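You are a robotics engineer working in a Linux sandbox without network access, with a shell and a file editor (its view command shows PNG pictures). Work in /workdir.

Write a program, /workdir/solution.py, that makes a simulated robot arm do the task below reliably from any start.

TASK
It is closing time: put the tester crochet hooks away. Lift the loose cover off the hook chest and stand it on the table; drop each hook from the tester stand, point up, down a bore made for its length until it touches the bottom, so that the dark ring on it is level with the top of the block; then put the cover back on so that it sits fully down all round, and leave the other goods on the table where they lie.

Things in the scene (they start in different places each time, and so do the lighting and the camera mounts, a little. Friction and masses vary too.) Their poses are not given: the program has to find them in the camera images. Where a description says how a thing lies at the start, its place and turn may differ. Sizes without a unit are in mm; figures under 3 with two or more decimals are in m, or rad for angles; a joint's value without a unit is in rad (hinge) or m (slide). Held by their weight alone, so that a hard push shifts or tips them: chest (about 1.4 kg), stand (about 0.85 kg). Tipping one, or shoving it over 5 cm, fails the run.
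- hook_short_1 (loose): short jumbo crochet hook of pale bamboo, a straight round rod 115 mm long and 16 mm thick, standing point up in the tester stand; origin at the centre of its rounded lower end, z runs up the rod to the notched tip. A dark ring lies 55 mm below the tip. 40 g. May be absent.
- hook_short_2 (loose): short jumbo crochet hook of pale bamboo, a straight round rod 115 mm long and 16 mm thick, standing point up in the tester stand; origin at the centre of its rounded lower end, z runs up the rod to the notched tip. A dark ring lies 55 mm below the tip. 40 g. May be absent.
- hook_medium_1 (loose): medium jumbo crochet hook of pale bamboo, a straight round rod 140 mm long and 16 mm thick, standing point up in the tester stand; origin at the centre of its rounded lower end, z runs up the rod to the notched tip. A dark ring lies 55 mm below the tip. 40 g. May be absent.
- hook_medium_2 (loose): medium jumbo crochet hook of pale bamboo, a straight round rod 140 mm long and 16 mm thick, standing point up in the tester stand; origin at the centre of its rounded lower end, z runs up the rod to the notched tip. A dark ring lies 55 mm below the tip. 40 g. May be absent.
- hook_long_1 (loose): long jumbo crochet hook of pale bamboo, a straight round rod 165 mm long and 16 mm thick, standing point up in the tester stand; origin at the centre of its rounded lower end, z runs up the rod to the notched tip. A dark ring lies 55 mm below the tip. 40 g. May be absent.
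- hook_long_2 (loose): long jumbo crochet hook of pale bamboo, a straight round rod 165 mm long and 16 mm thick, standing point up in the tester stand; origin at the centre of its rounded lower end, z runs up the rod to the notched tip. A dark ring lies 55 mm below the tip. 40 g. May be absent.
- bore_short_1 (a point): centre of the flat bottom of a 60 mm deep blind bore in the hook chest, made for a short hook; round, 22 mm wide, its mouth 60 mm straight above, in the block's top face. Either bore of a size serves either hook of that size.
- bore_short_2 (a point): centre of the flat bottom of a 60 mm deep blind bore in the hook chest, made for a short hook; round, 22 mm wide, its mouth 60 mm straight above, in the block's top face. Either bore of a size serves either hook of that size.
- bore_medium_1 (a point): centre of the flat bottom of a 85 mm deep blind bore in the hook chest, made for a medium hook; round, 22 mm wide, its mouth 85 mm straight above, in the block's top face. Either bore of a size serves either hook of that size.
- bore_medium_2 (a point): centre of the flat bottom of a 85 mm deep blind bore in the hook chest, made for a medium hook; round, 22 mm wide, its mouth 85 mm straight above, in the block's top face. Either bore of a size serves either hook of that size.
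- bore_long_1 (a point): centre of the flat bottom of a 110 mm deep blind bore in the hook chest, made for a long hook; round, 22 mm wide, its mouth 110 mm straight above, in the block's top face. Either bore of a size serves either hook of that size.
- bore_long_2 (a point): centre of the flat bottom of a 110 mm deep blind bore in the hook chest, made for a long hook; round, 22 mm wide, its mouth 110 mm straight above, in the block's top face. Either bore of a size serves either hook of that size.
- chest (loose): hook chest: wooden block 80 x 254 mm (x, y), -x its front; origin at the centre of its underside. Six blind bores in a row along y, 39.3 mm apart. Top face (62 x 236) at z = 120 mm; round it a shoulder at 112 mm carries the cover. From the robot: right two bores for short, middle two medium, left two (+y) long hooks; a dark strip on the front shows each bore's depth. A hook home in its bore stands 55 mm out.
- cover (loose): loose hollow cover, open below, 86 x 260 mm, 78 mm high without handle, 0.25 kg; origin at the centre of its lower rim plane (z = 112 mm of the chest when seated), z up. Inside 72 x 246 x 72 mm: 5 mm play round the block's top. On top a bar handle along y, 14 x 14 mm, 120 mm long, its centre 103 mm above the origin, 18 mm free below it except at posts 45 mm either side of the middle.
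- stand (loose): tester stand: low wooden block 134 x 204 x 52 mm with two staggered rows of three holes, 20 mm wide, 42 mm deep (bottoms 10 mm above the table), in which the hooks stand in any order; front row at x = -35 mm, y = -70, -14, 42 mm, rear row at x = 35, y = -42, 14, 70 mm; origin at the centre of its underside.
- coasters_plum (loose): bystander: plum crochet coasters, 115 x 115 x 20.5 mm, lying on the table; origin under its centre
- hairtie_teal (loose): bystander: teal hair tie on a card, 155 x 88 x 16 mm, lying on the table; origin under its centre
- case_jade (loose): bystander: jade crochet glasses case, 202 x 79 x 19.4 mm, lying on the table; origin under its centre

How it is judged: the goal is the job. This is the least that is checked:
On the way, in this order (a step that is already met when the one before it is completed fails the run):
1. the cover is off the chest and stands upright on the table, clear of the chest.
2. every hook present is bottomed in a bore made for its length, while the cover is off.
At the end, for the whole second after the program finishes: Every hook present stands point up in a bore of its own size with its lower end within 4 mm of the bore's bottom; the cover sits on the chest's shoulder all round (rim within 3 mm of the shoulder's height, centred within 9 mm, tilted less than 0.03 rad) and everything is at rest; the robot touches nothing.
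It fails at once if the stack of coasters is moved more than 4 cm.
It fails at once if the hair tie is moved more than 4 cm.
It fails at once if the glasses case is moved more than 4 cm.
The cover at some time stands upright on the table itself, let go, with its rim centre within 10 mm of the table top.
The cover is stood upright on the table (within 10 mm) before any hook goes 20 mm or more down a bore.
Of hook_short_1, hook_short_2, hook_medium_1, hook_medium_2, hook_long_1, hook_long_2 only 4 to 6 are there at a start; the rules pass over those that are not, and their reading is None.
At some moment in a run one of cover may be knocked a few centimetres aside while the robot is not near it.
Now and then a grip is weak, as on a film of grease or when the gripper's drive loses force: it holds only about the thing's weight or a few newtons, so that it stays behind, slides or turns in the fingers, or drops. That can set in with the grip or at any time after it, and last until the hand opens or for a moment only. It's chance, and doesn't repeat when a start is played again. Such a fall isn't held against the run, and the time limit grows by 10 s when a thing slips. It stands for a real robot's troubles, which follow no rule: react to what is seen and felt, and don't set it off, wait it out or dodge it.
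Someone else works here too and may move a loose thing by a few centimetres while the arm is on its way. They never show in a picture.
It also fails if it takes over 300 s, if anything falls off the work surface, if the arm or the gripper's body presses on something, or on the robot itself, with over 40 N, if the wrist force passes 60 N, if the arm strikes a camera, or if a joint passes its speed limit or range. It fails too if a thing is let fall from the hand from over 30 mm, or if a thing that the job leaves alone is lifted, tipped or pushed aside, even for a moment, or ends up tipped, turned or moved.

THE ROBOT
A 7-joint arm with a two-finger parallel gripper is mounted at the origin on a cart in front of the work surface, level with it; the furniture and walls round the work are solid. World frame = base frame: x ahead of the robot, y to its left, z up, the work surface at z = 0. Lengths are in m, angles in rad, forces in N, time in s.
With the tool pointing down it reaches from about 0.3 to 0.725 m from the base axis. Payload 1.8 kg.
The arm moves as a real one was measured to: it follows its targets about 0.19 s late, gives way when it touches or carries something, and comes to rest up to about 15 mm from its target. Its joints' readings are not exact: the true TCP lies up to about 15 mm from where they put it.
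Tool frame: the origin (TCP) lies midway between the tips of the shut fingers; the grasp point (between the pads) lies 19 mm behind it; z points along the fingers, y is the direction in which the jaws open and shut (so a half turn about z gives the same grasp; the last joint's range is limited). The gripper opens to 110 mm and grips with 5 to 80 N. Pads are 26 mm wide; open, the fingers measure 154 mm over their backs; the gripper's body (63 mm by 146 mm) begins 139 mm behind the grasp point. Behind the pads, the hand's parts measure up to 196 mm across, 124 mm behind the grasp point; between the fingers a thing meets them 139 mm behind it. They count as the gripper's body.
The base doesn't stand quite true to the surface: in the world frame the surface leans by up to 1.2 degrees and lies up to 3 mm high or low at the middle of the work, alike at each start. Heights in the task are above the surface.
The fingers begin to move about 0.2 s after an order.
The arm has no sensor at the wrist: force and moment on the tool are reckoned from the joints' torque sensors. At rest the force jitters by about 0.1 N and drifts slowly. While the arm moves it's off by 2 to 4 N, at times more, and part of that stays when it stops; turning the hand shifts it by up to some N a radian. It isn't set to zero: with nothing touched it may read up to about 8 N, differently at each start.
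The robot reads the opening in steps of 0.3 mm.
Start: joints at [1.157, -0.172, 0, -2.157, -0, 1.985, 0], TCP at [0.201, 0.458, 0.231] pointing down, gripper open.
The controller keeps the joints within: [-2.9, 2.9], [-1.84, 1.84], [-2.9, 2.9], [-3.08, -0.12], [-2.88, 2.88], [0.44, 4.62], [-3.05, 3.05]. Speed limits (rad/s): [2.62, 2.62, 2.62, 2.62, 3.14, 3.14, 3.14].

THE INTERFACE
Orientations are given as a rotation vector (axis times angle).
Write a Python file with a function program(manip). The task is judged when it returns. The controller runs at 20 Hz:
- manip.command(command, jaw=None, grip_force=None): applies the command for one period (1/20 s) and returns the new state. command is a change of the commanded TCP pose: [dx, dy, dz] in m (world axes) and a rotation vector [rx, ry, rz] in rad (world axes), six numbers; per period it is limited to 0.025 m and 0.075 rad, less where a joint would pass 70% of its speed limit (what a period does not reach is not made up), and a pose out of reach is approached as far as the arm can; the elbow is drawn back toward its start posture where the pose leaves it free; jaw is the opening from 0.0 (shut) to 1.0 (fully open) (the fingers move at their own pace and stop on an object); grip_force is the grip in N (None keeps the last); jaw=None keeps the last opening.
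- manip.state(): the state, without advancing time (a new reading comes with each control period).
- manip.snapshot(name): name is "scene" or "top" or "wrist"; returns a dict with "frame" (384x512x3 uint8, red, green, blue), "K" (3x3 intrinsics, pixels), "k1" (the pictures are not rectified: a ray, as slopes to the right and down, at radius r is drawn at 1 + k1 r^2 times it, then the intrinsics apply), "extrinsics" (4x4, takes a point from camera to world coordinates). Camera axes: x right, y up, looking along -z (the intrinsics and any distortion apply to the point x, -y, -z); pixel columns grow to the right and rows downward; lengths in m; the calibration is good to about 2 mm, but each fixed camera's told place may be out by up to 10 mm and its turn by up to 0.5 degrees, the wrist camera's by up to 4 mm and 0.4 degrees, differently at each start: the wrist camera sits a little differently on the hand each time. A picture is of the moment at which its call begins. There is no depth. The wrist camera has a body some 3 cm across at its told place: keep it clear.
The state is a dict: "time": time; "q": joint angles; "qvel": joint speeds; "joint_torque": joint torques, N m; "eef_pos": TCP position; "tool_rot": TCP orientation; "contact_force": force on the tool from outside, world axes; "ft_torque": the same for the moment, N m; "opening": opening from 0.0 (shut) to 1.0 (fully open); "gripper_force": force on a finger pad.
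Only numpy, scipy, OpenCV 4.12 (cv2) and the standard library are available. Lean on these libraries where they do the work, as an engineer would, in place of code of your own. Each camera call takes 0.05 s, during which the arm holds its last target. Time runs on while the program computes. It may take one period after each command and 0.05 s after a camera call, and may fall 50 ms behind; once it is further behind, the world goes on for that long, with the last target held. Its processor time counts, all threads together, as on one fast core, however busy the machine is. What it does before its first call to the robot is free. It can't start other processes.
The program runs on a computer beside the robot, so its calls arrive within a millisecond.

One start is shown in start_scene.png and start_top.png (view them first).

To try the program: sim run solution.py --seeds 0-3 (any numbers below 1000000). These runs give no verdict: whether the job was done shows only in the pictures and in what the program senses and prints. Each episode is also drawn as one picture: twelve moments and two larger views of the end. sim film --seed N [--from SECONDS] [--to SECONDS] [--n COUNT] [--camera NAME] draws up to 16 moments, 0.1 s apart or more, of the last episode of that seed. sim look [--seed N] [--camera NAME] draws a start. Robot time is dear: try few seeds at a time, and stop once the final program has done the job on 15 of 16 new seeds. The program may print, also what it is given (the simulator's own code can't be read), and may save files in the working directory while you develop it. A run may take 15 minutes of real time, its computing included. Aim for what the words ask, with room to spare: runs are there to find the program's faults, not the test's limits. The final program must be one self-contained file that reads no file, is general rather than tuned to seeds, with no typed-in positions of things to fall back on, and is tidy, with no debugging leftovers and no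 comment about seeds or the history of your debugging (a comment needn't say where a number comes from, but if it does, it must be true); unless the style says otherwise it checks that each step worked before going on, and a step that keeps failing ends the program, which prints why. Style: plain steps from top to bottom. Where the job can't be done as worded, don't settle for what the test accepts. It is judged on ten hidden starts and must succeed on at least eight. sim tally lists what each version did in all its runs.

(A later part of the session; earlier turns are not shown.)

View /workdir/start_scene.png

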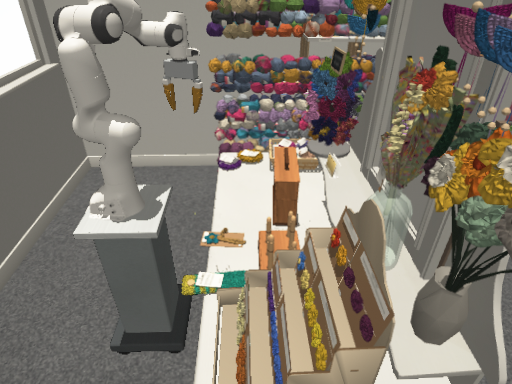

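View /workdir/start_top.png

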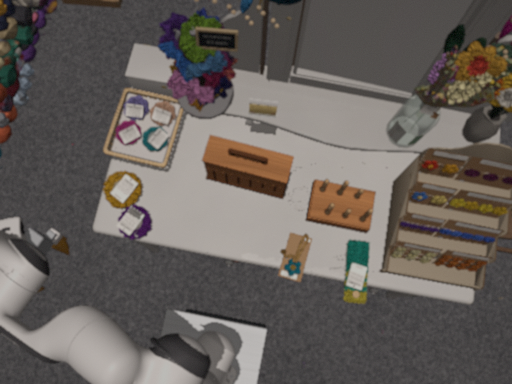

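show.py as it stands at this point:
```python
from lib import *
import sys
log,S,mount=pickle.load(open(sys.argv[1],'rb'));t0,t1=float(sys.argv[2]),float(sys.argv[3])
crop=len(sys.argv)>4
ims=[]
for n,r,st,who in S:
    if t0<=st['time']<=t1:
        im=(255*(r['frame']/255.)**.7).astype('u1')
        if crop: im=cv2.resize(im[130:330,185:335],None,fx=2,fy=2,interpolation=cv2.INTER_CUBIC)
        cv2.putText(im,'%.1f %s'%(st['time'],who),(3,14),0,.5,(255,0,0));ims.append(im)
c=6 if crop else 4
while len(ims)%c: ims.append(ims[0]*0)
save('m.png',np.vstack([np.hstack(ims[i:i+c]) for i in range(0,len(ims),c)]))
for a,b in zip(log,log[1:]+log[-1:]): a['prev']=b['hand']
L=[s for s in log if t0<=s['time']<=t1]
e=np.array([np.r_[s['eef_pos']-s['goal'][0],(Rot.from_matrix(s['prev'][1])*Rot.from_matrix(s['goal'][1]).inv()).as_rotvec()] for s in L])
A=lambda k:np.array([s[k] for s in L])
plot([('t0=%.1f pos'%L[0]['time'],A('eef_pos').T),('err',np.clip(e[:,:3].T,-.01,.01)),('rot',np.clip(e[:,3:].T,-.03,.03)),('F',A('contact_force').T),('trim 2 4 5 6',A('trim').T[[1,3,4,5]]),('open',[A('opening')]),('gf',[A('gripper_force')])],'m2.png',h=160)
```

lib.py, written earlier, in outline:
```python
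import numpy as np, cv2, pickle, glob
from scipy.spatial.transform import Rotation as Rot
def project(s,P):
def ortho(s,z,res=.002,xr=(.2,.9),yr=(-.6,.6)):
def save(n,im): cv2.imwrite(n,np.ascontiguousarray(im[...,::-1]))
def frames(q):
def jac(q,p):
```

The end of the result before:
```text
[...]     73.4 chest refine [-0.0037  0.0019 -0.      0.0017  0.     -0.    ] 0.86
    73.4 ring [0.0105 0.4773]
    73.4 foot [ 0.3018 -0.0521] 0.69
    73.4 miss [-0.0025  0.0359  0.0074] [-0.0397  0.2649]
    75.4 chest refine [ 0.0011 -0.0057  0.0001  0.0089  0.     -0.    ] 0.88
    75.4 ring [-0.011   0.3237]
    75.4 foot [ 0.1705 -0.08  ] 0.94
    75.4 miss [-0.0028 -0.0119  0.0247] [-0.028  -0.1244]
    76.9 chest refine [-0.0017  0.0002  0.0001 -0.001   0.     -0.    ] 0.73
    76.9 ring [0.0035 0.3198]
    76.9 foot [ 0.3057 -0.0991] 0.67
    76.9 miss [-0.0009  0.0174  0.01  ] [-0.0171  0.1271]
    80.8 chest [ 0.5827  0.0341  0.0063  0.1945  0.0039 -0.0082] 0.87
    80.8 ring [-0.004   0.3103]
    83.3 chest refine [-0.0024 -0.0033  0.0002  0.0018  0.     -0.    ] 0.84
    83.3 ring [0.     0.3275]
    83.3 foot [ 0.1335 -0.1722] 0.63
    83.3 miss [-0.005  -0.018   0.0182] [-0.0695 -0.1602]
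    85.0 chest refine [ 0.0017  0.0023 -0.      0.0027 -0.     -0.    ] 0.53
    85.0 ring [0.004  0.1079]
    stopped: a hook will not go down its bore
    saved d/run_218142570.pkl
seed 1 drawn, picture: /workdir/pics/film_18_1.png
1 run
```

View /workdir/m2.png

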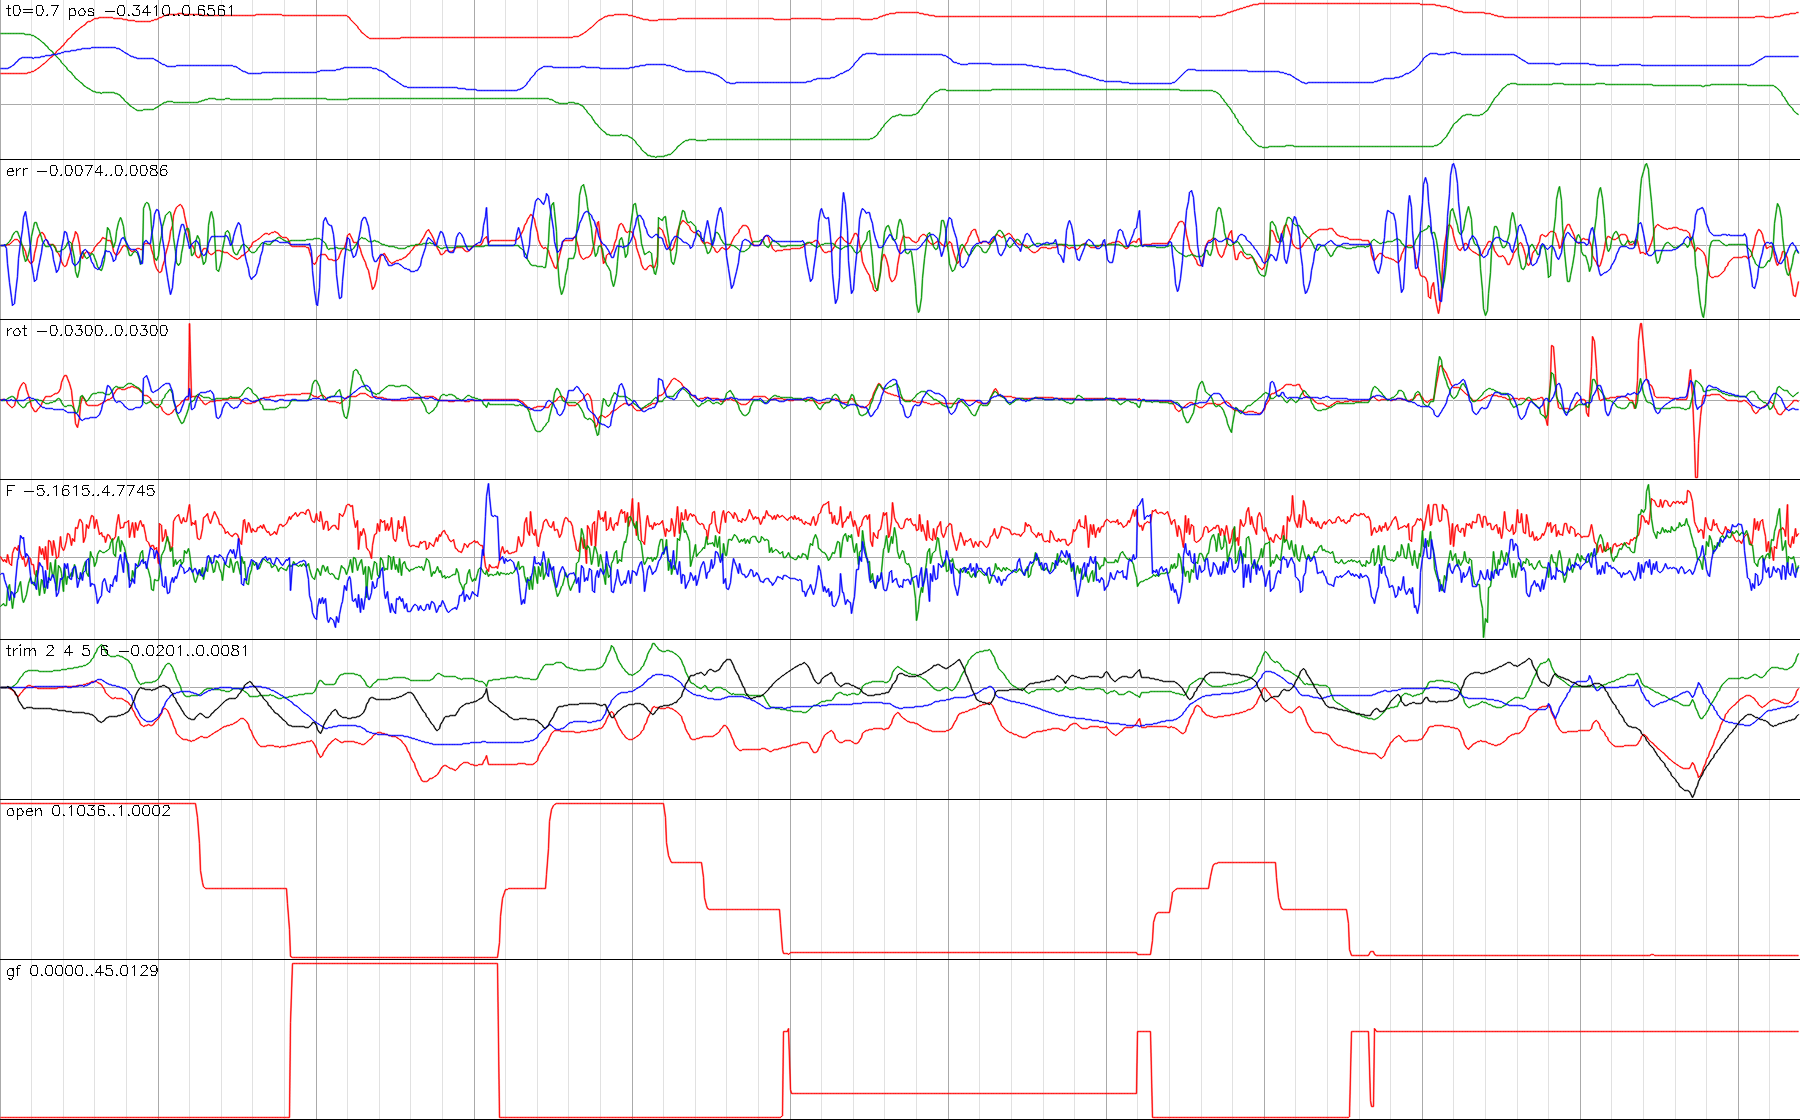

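```bash
cd /workdir; python3 show.py d/run_218142570.pkl 25 66 c
```

View /workdir/m.png

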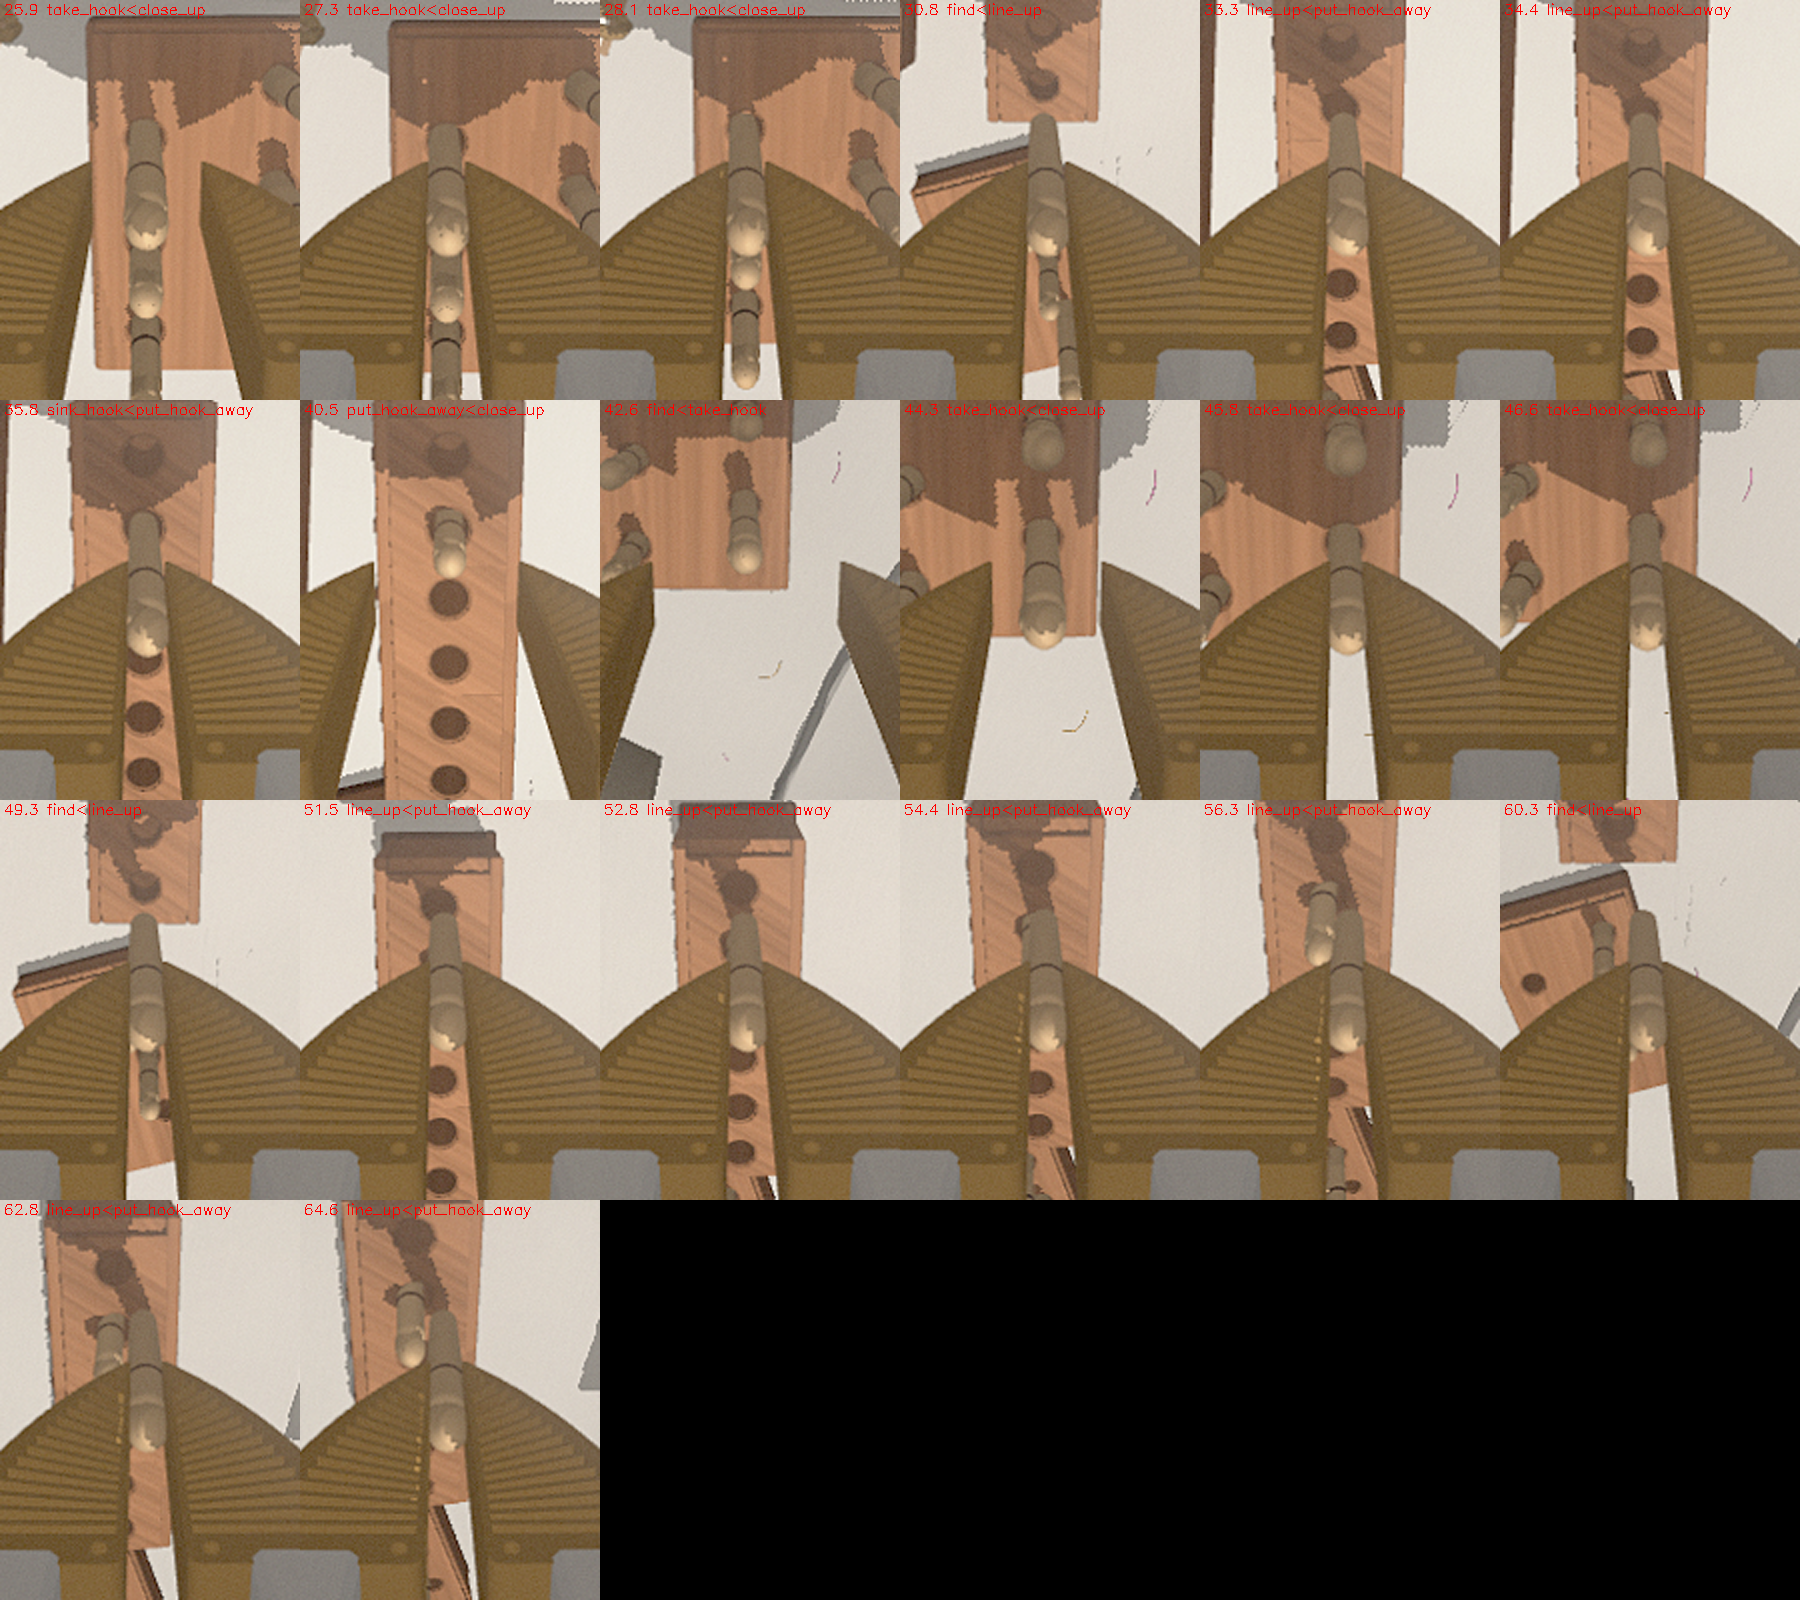

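```bash
cd /workdir; cat > main2.py <<'E'
def program(manip):
    arm=Arm(manip);arm.mount=find_mount(arm.look());lay=rough_layout(View(manip.snapshot('top')));st=Body('stand',STAND,lay[1])
    arm.rise_to(.3);arm.move(over(st.pose,[0,.03,.3]),.45);arm.move(over(st.pose,[0,.03,.22]),within=.01);st.find(arm,UNKNOWN)
    arm.move(over(st.pose,[-.09,-.05,.25]),within=.01);st.find(arm,UNKNOWN)
E
cat solution.py main2.py rec.py > dev.py; sim run dev.py --seeds 2-9 > out.txt; grep -o 'd/run.*pkl' out.txt > col.lst; grep -E "^seed.*ran|stand" out.txt
cat > t6.py <<'E'
from lib import *
exec(open('solution.py').read())
fs=open('col.lst').read().split();ims=[]
V=[]
for f in fs:
    log,S,m=pickle.load(open(f,'rb'));V.append(WristView(S[2][1],S[2][2],S[2][2]['hand'],m))
log,S,m=pickle.load(open('d/run_218142570.pkl','rb'))
for n,r,s,w in S:
    if abs(s['time']-51.5)<.1 or abs(s['time']-25.9)<.1: V.append(WristView(r,s,s['hand'],m))
for v in V:
    c=np.s_[110:320,180:360];g=lambda a:np.dstack([np.clip(a[c],0,255)]*3)
    h=np.zeros((210,180,3));mk=(v.wood*v.clear>0);mk=cv2.erode(mk.astype('u1'),np.ones((3,3)))[c]>0
    H=np.histogram2d(v.red_green[c][mk],v.red_blue[c][mk],(210,180),((0,.7),(0,1.2)))[0][::-1];h[:]=np.clip(np.log1p(H)*70,0,255)[...,None];h[::30]+=(0,0,80);h[:,::30]+=(0,0,80)
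    ims.append(np.vstack([255*(v.rgb[c]/255)**.7,g(v.tint*140),g(v.red_green*500),np.clip(h,0,255)]).astype('u1'))
save('m.png',np.hstack(ims))
E
python3 t6.py
```

View /workdir/m.png

```text
seed 2: ran (9.76 s, 1.41 s of it while the program computed)
    6.7 stand [ 0.5899 -0.349   0.0093 -0.0382 -0.0185  0.0001] 0.87
    8.2 stand [ 0.5904 -0.3524  0.0064 -0.0364 -0.0279 -0.0028] 0.79
seed 3: ran (10.07 s, 1.57 s of it while the program computed)
    6.9 stand [ 0.5925 -0.3229  0.0098  0.1728 -0.025  -0.0038] 0.96
    8.7 stand [ 0.5924 -0.3258  0.0066  0.1702 -0.0328 -0.0134] 0.91
seed 4: ran (8.97 s, 0.97 s of it while the program computed)
    6.3 stand [ 0.5882 -0.2669  0.009   0.2929 -0.0217 -0.0127] 0.9
    7.6 stand [ 0.5872 -0.2695  0.0063  0.2918 -0.0195 -0.0139] 0.85
seed 5: ran (8.39 s, 1.19 s of it while the program computed)
    5.8 stand [ 0.5603 -0.2476  0.0079  0.163  -0.0212 -0.0074] 0.95
    7.0 stand [ 0.5608 -0.2509  0.0046  0.1616 -0.024  -0.0148] 0.97
seed 6: ran (8.83 s, 0.78 s of it while the program computed)
    6.3 stand [ 0.5628 -0.2987  0.0119 -0.2227 -0.0218 -0.008 ] 0.97
    7.4 stand [ 0.5626 -0.3024  0.0081 -0.2234 -0.0338 -0.0154] 0.91
seed 7: ran (9.28 s, 1.33 s of it while the program computed)
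    6.6 stand [ 0.6012 -0.253   0.0102 -0.0421 -0.0245 -0.0072] 0.88
    7.9 stand [ 0.6009 -0.2561  0.0073 -0.0453 -0.0259 -0.0032] 0.87
seed 8: ran (8.86 s, 0.46 s of it while the program computed)
    6.0 stand [ 0.6119 -0.2618  0.0087  0.5159 -0.0225 -0.0094] 0.96
    7.5 stand [ 0.6129 -0.2645  0.0059  0.5119 -0.0223 -0.0227] 0.9
seed 9: ran (8.68 s, 0.48 s of it while the program computed)
    6.0 stand [ 0.6206 -0.284   0.0098  0.1579 -0.0233 -0.0042] 0.91
    7.3 stand [ 0.621  -0.2871  0.0071  0.1559 -0.0293 -0.0173] 0.84
```

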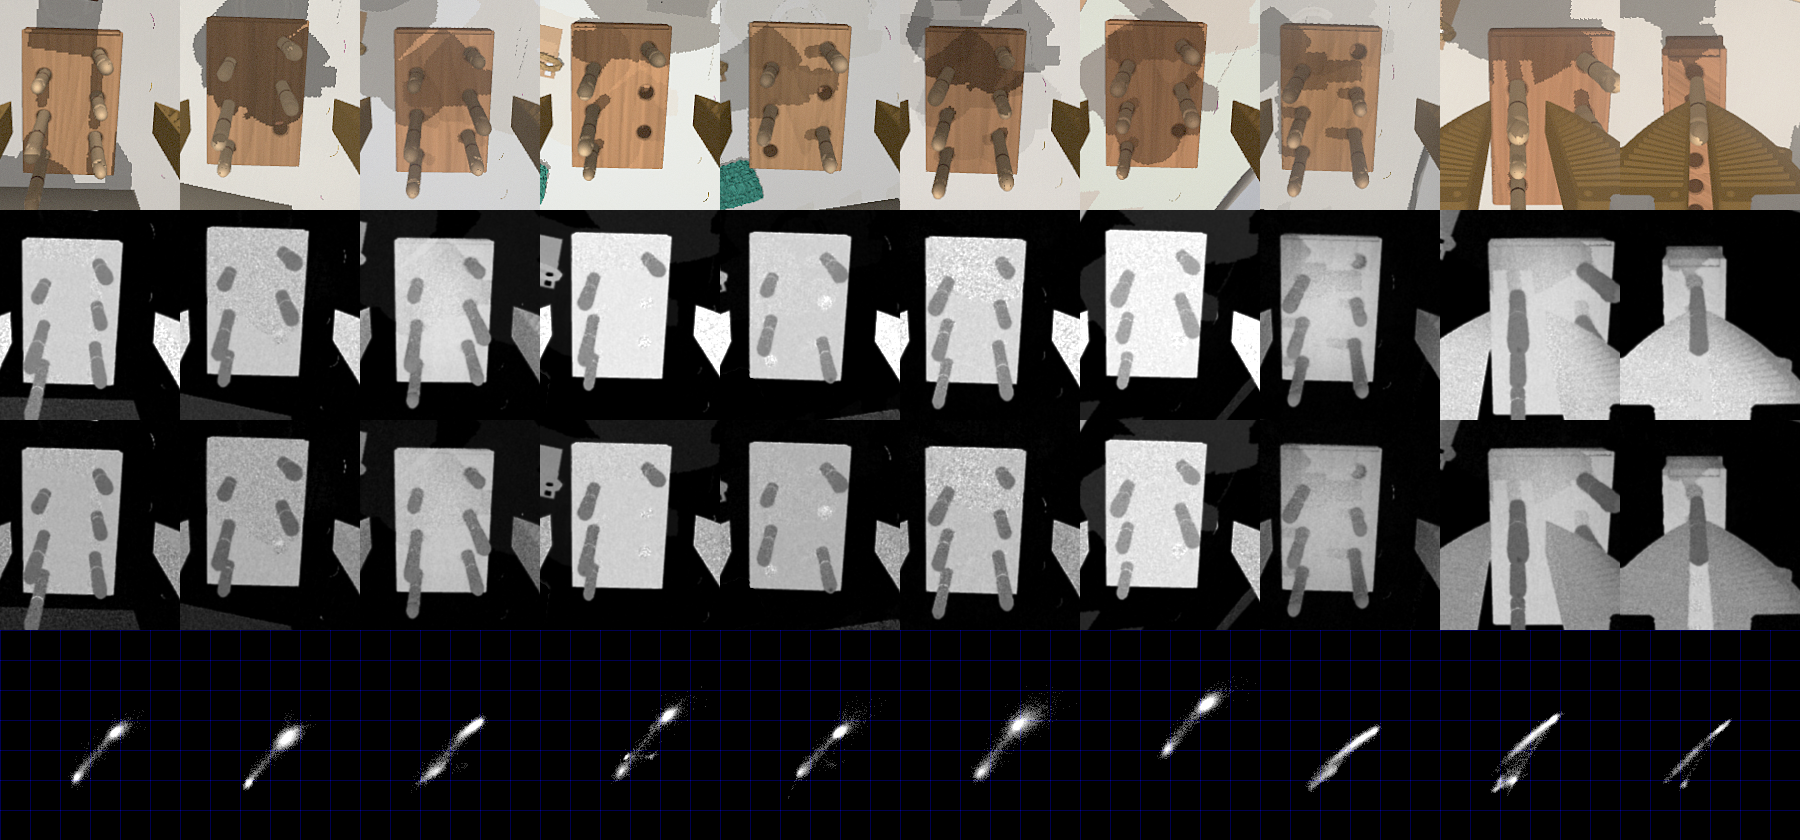

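```bash
cd /workdir; cat > t7.py <<'E'
exec(open('t6.py').read().split('for v in V:')[0])
for v in V:
    c=np.s_[110:320,180:360];g=lambda a:np.dstack([np.clip(a[c],0,255)]*3)
    a=cv2.GaussianBlur(v.red_blue,(0,0),.6);b=cv2.GaussianBlur(v.red_green,(0,0),.6)
    G=np.exp(-b);B=np.exp(-a);hue=(G-B)/np.maximum(1-B,.1);sat=1-B
    h=np.zeros((210,180,3));mk=(v.wood*v.clear>0);mk=cv2.erode(mk.astype('u1'),np.ones((3,3)))[c]>0
    H=np.histogram2d(hue[c][mk],sat[c][mk],(210,180),((.25,.6),(.1,.7)))[0][::-1];h[:]=np.clip(np.log1p(H)*70,0,255)[...,None];h[::30]+=(0,0,80);h[:,::30]+=(0,0,80)
    ims.append(np.vstack([255*(v.rgb[c]/255)**.7,g(v.tint*140),g((hue-.25)*800*(sat>.15)),np.clip(h,0,255)]).astype('u1'))
save('m.png',np.hstack(ims));save('m2.png',cv2.resize(np.hstack([ims[i][:630] for i in (2,5,7,8,9)]),None,fx=2,fy=2))
E
python3 t7.py
```

View /workdir/m.png

View /workdir/m2.png

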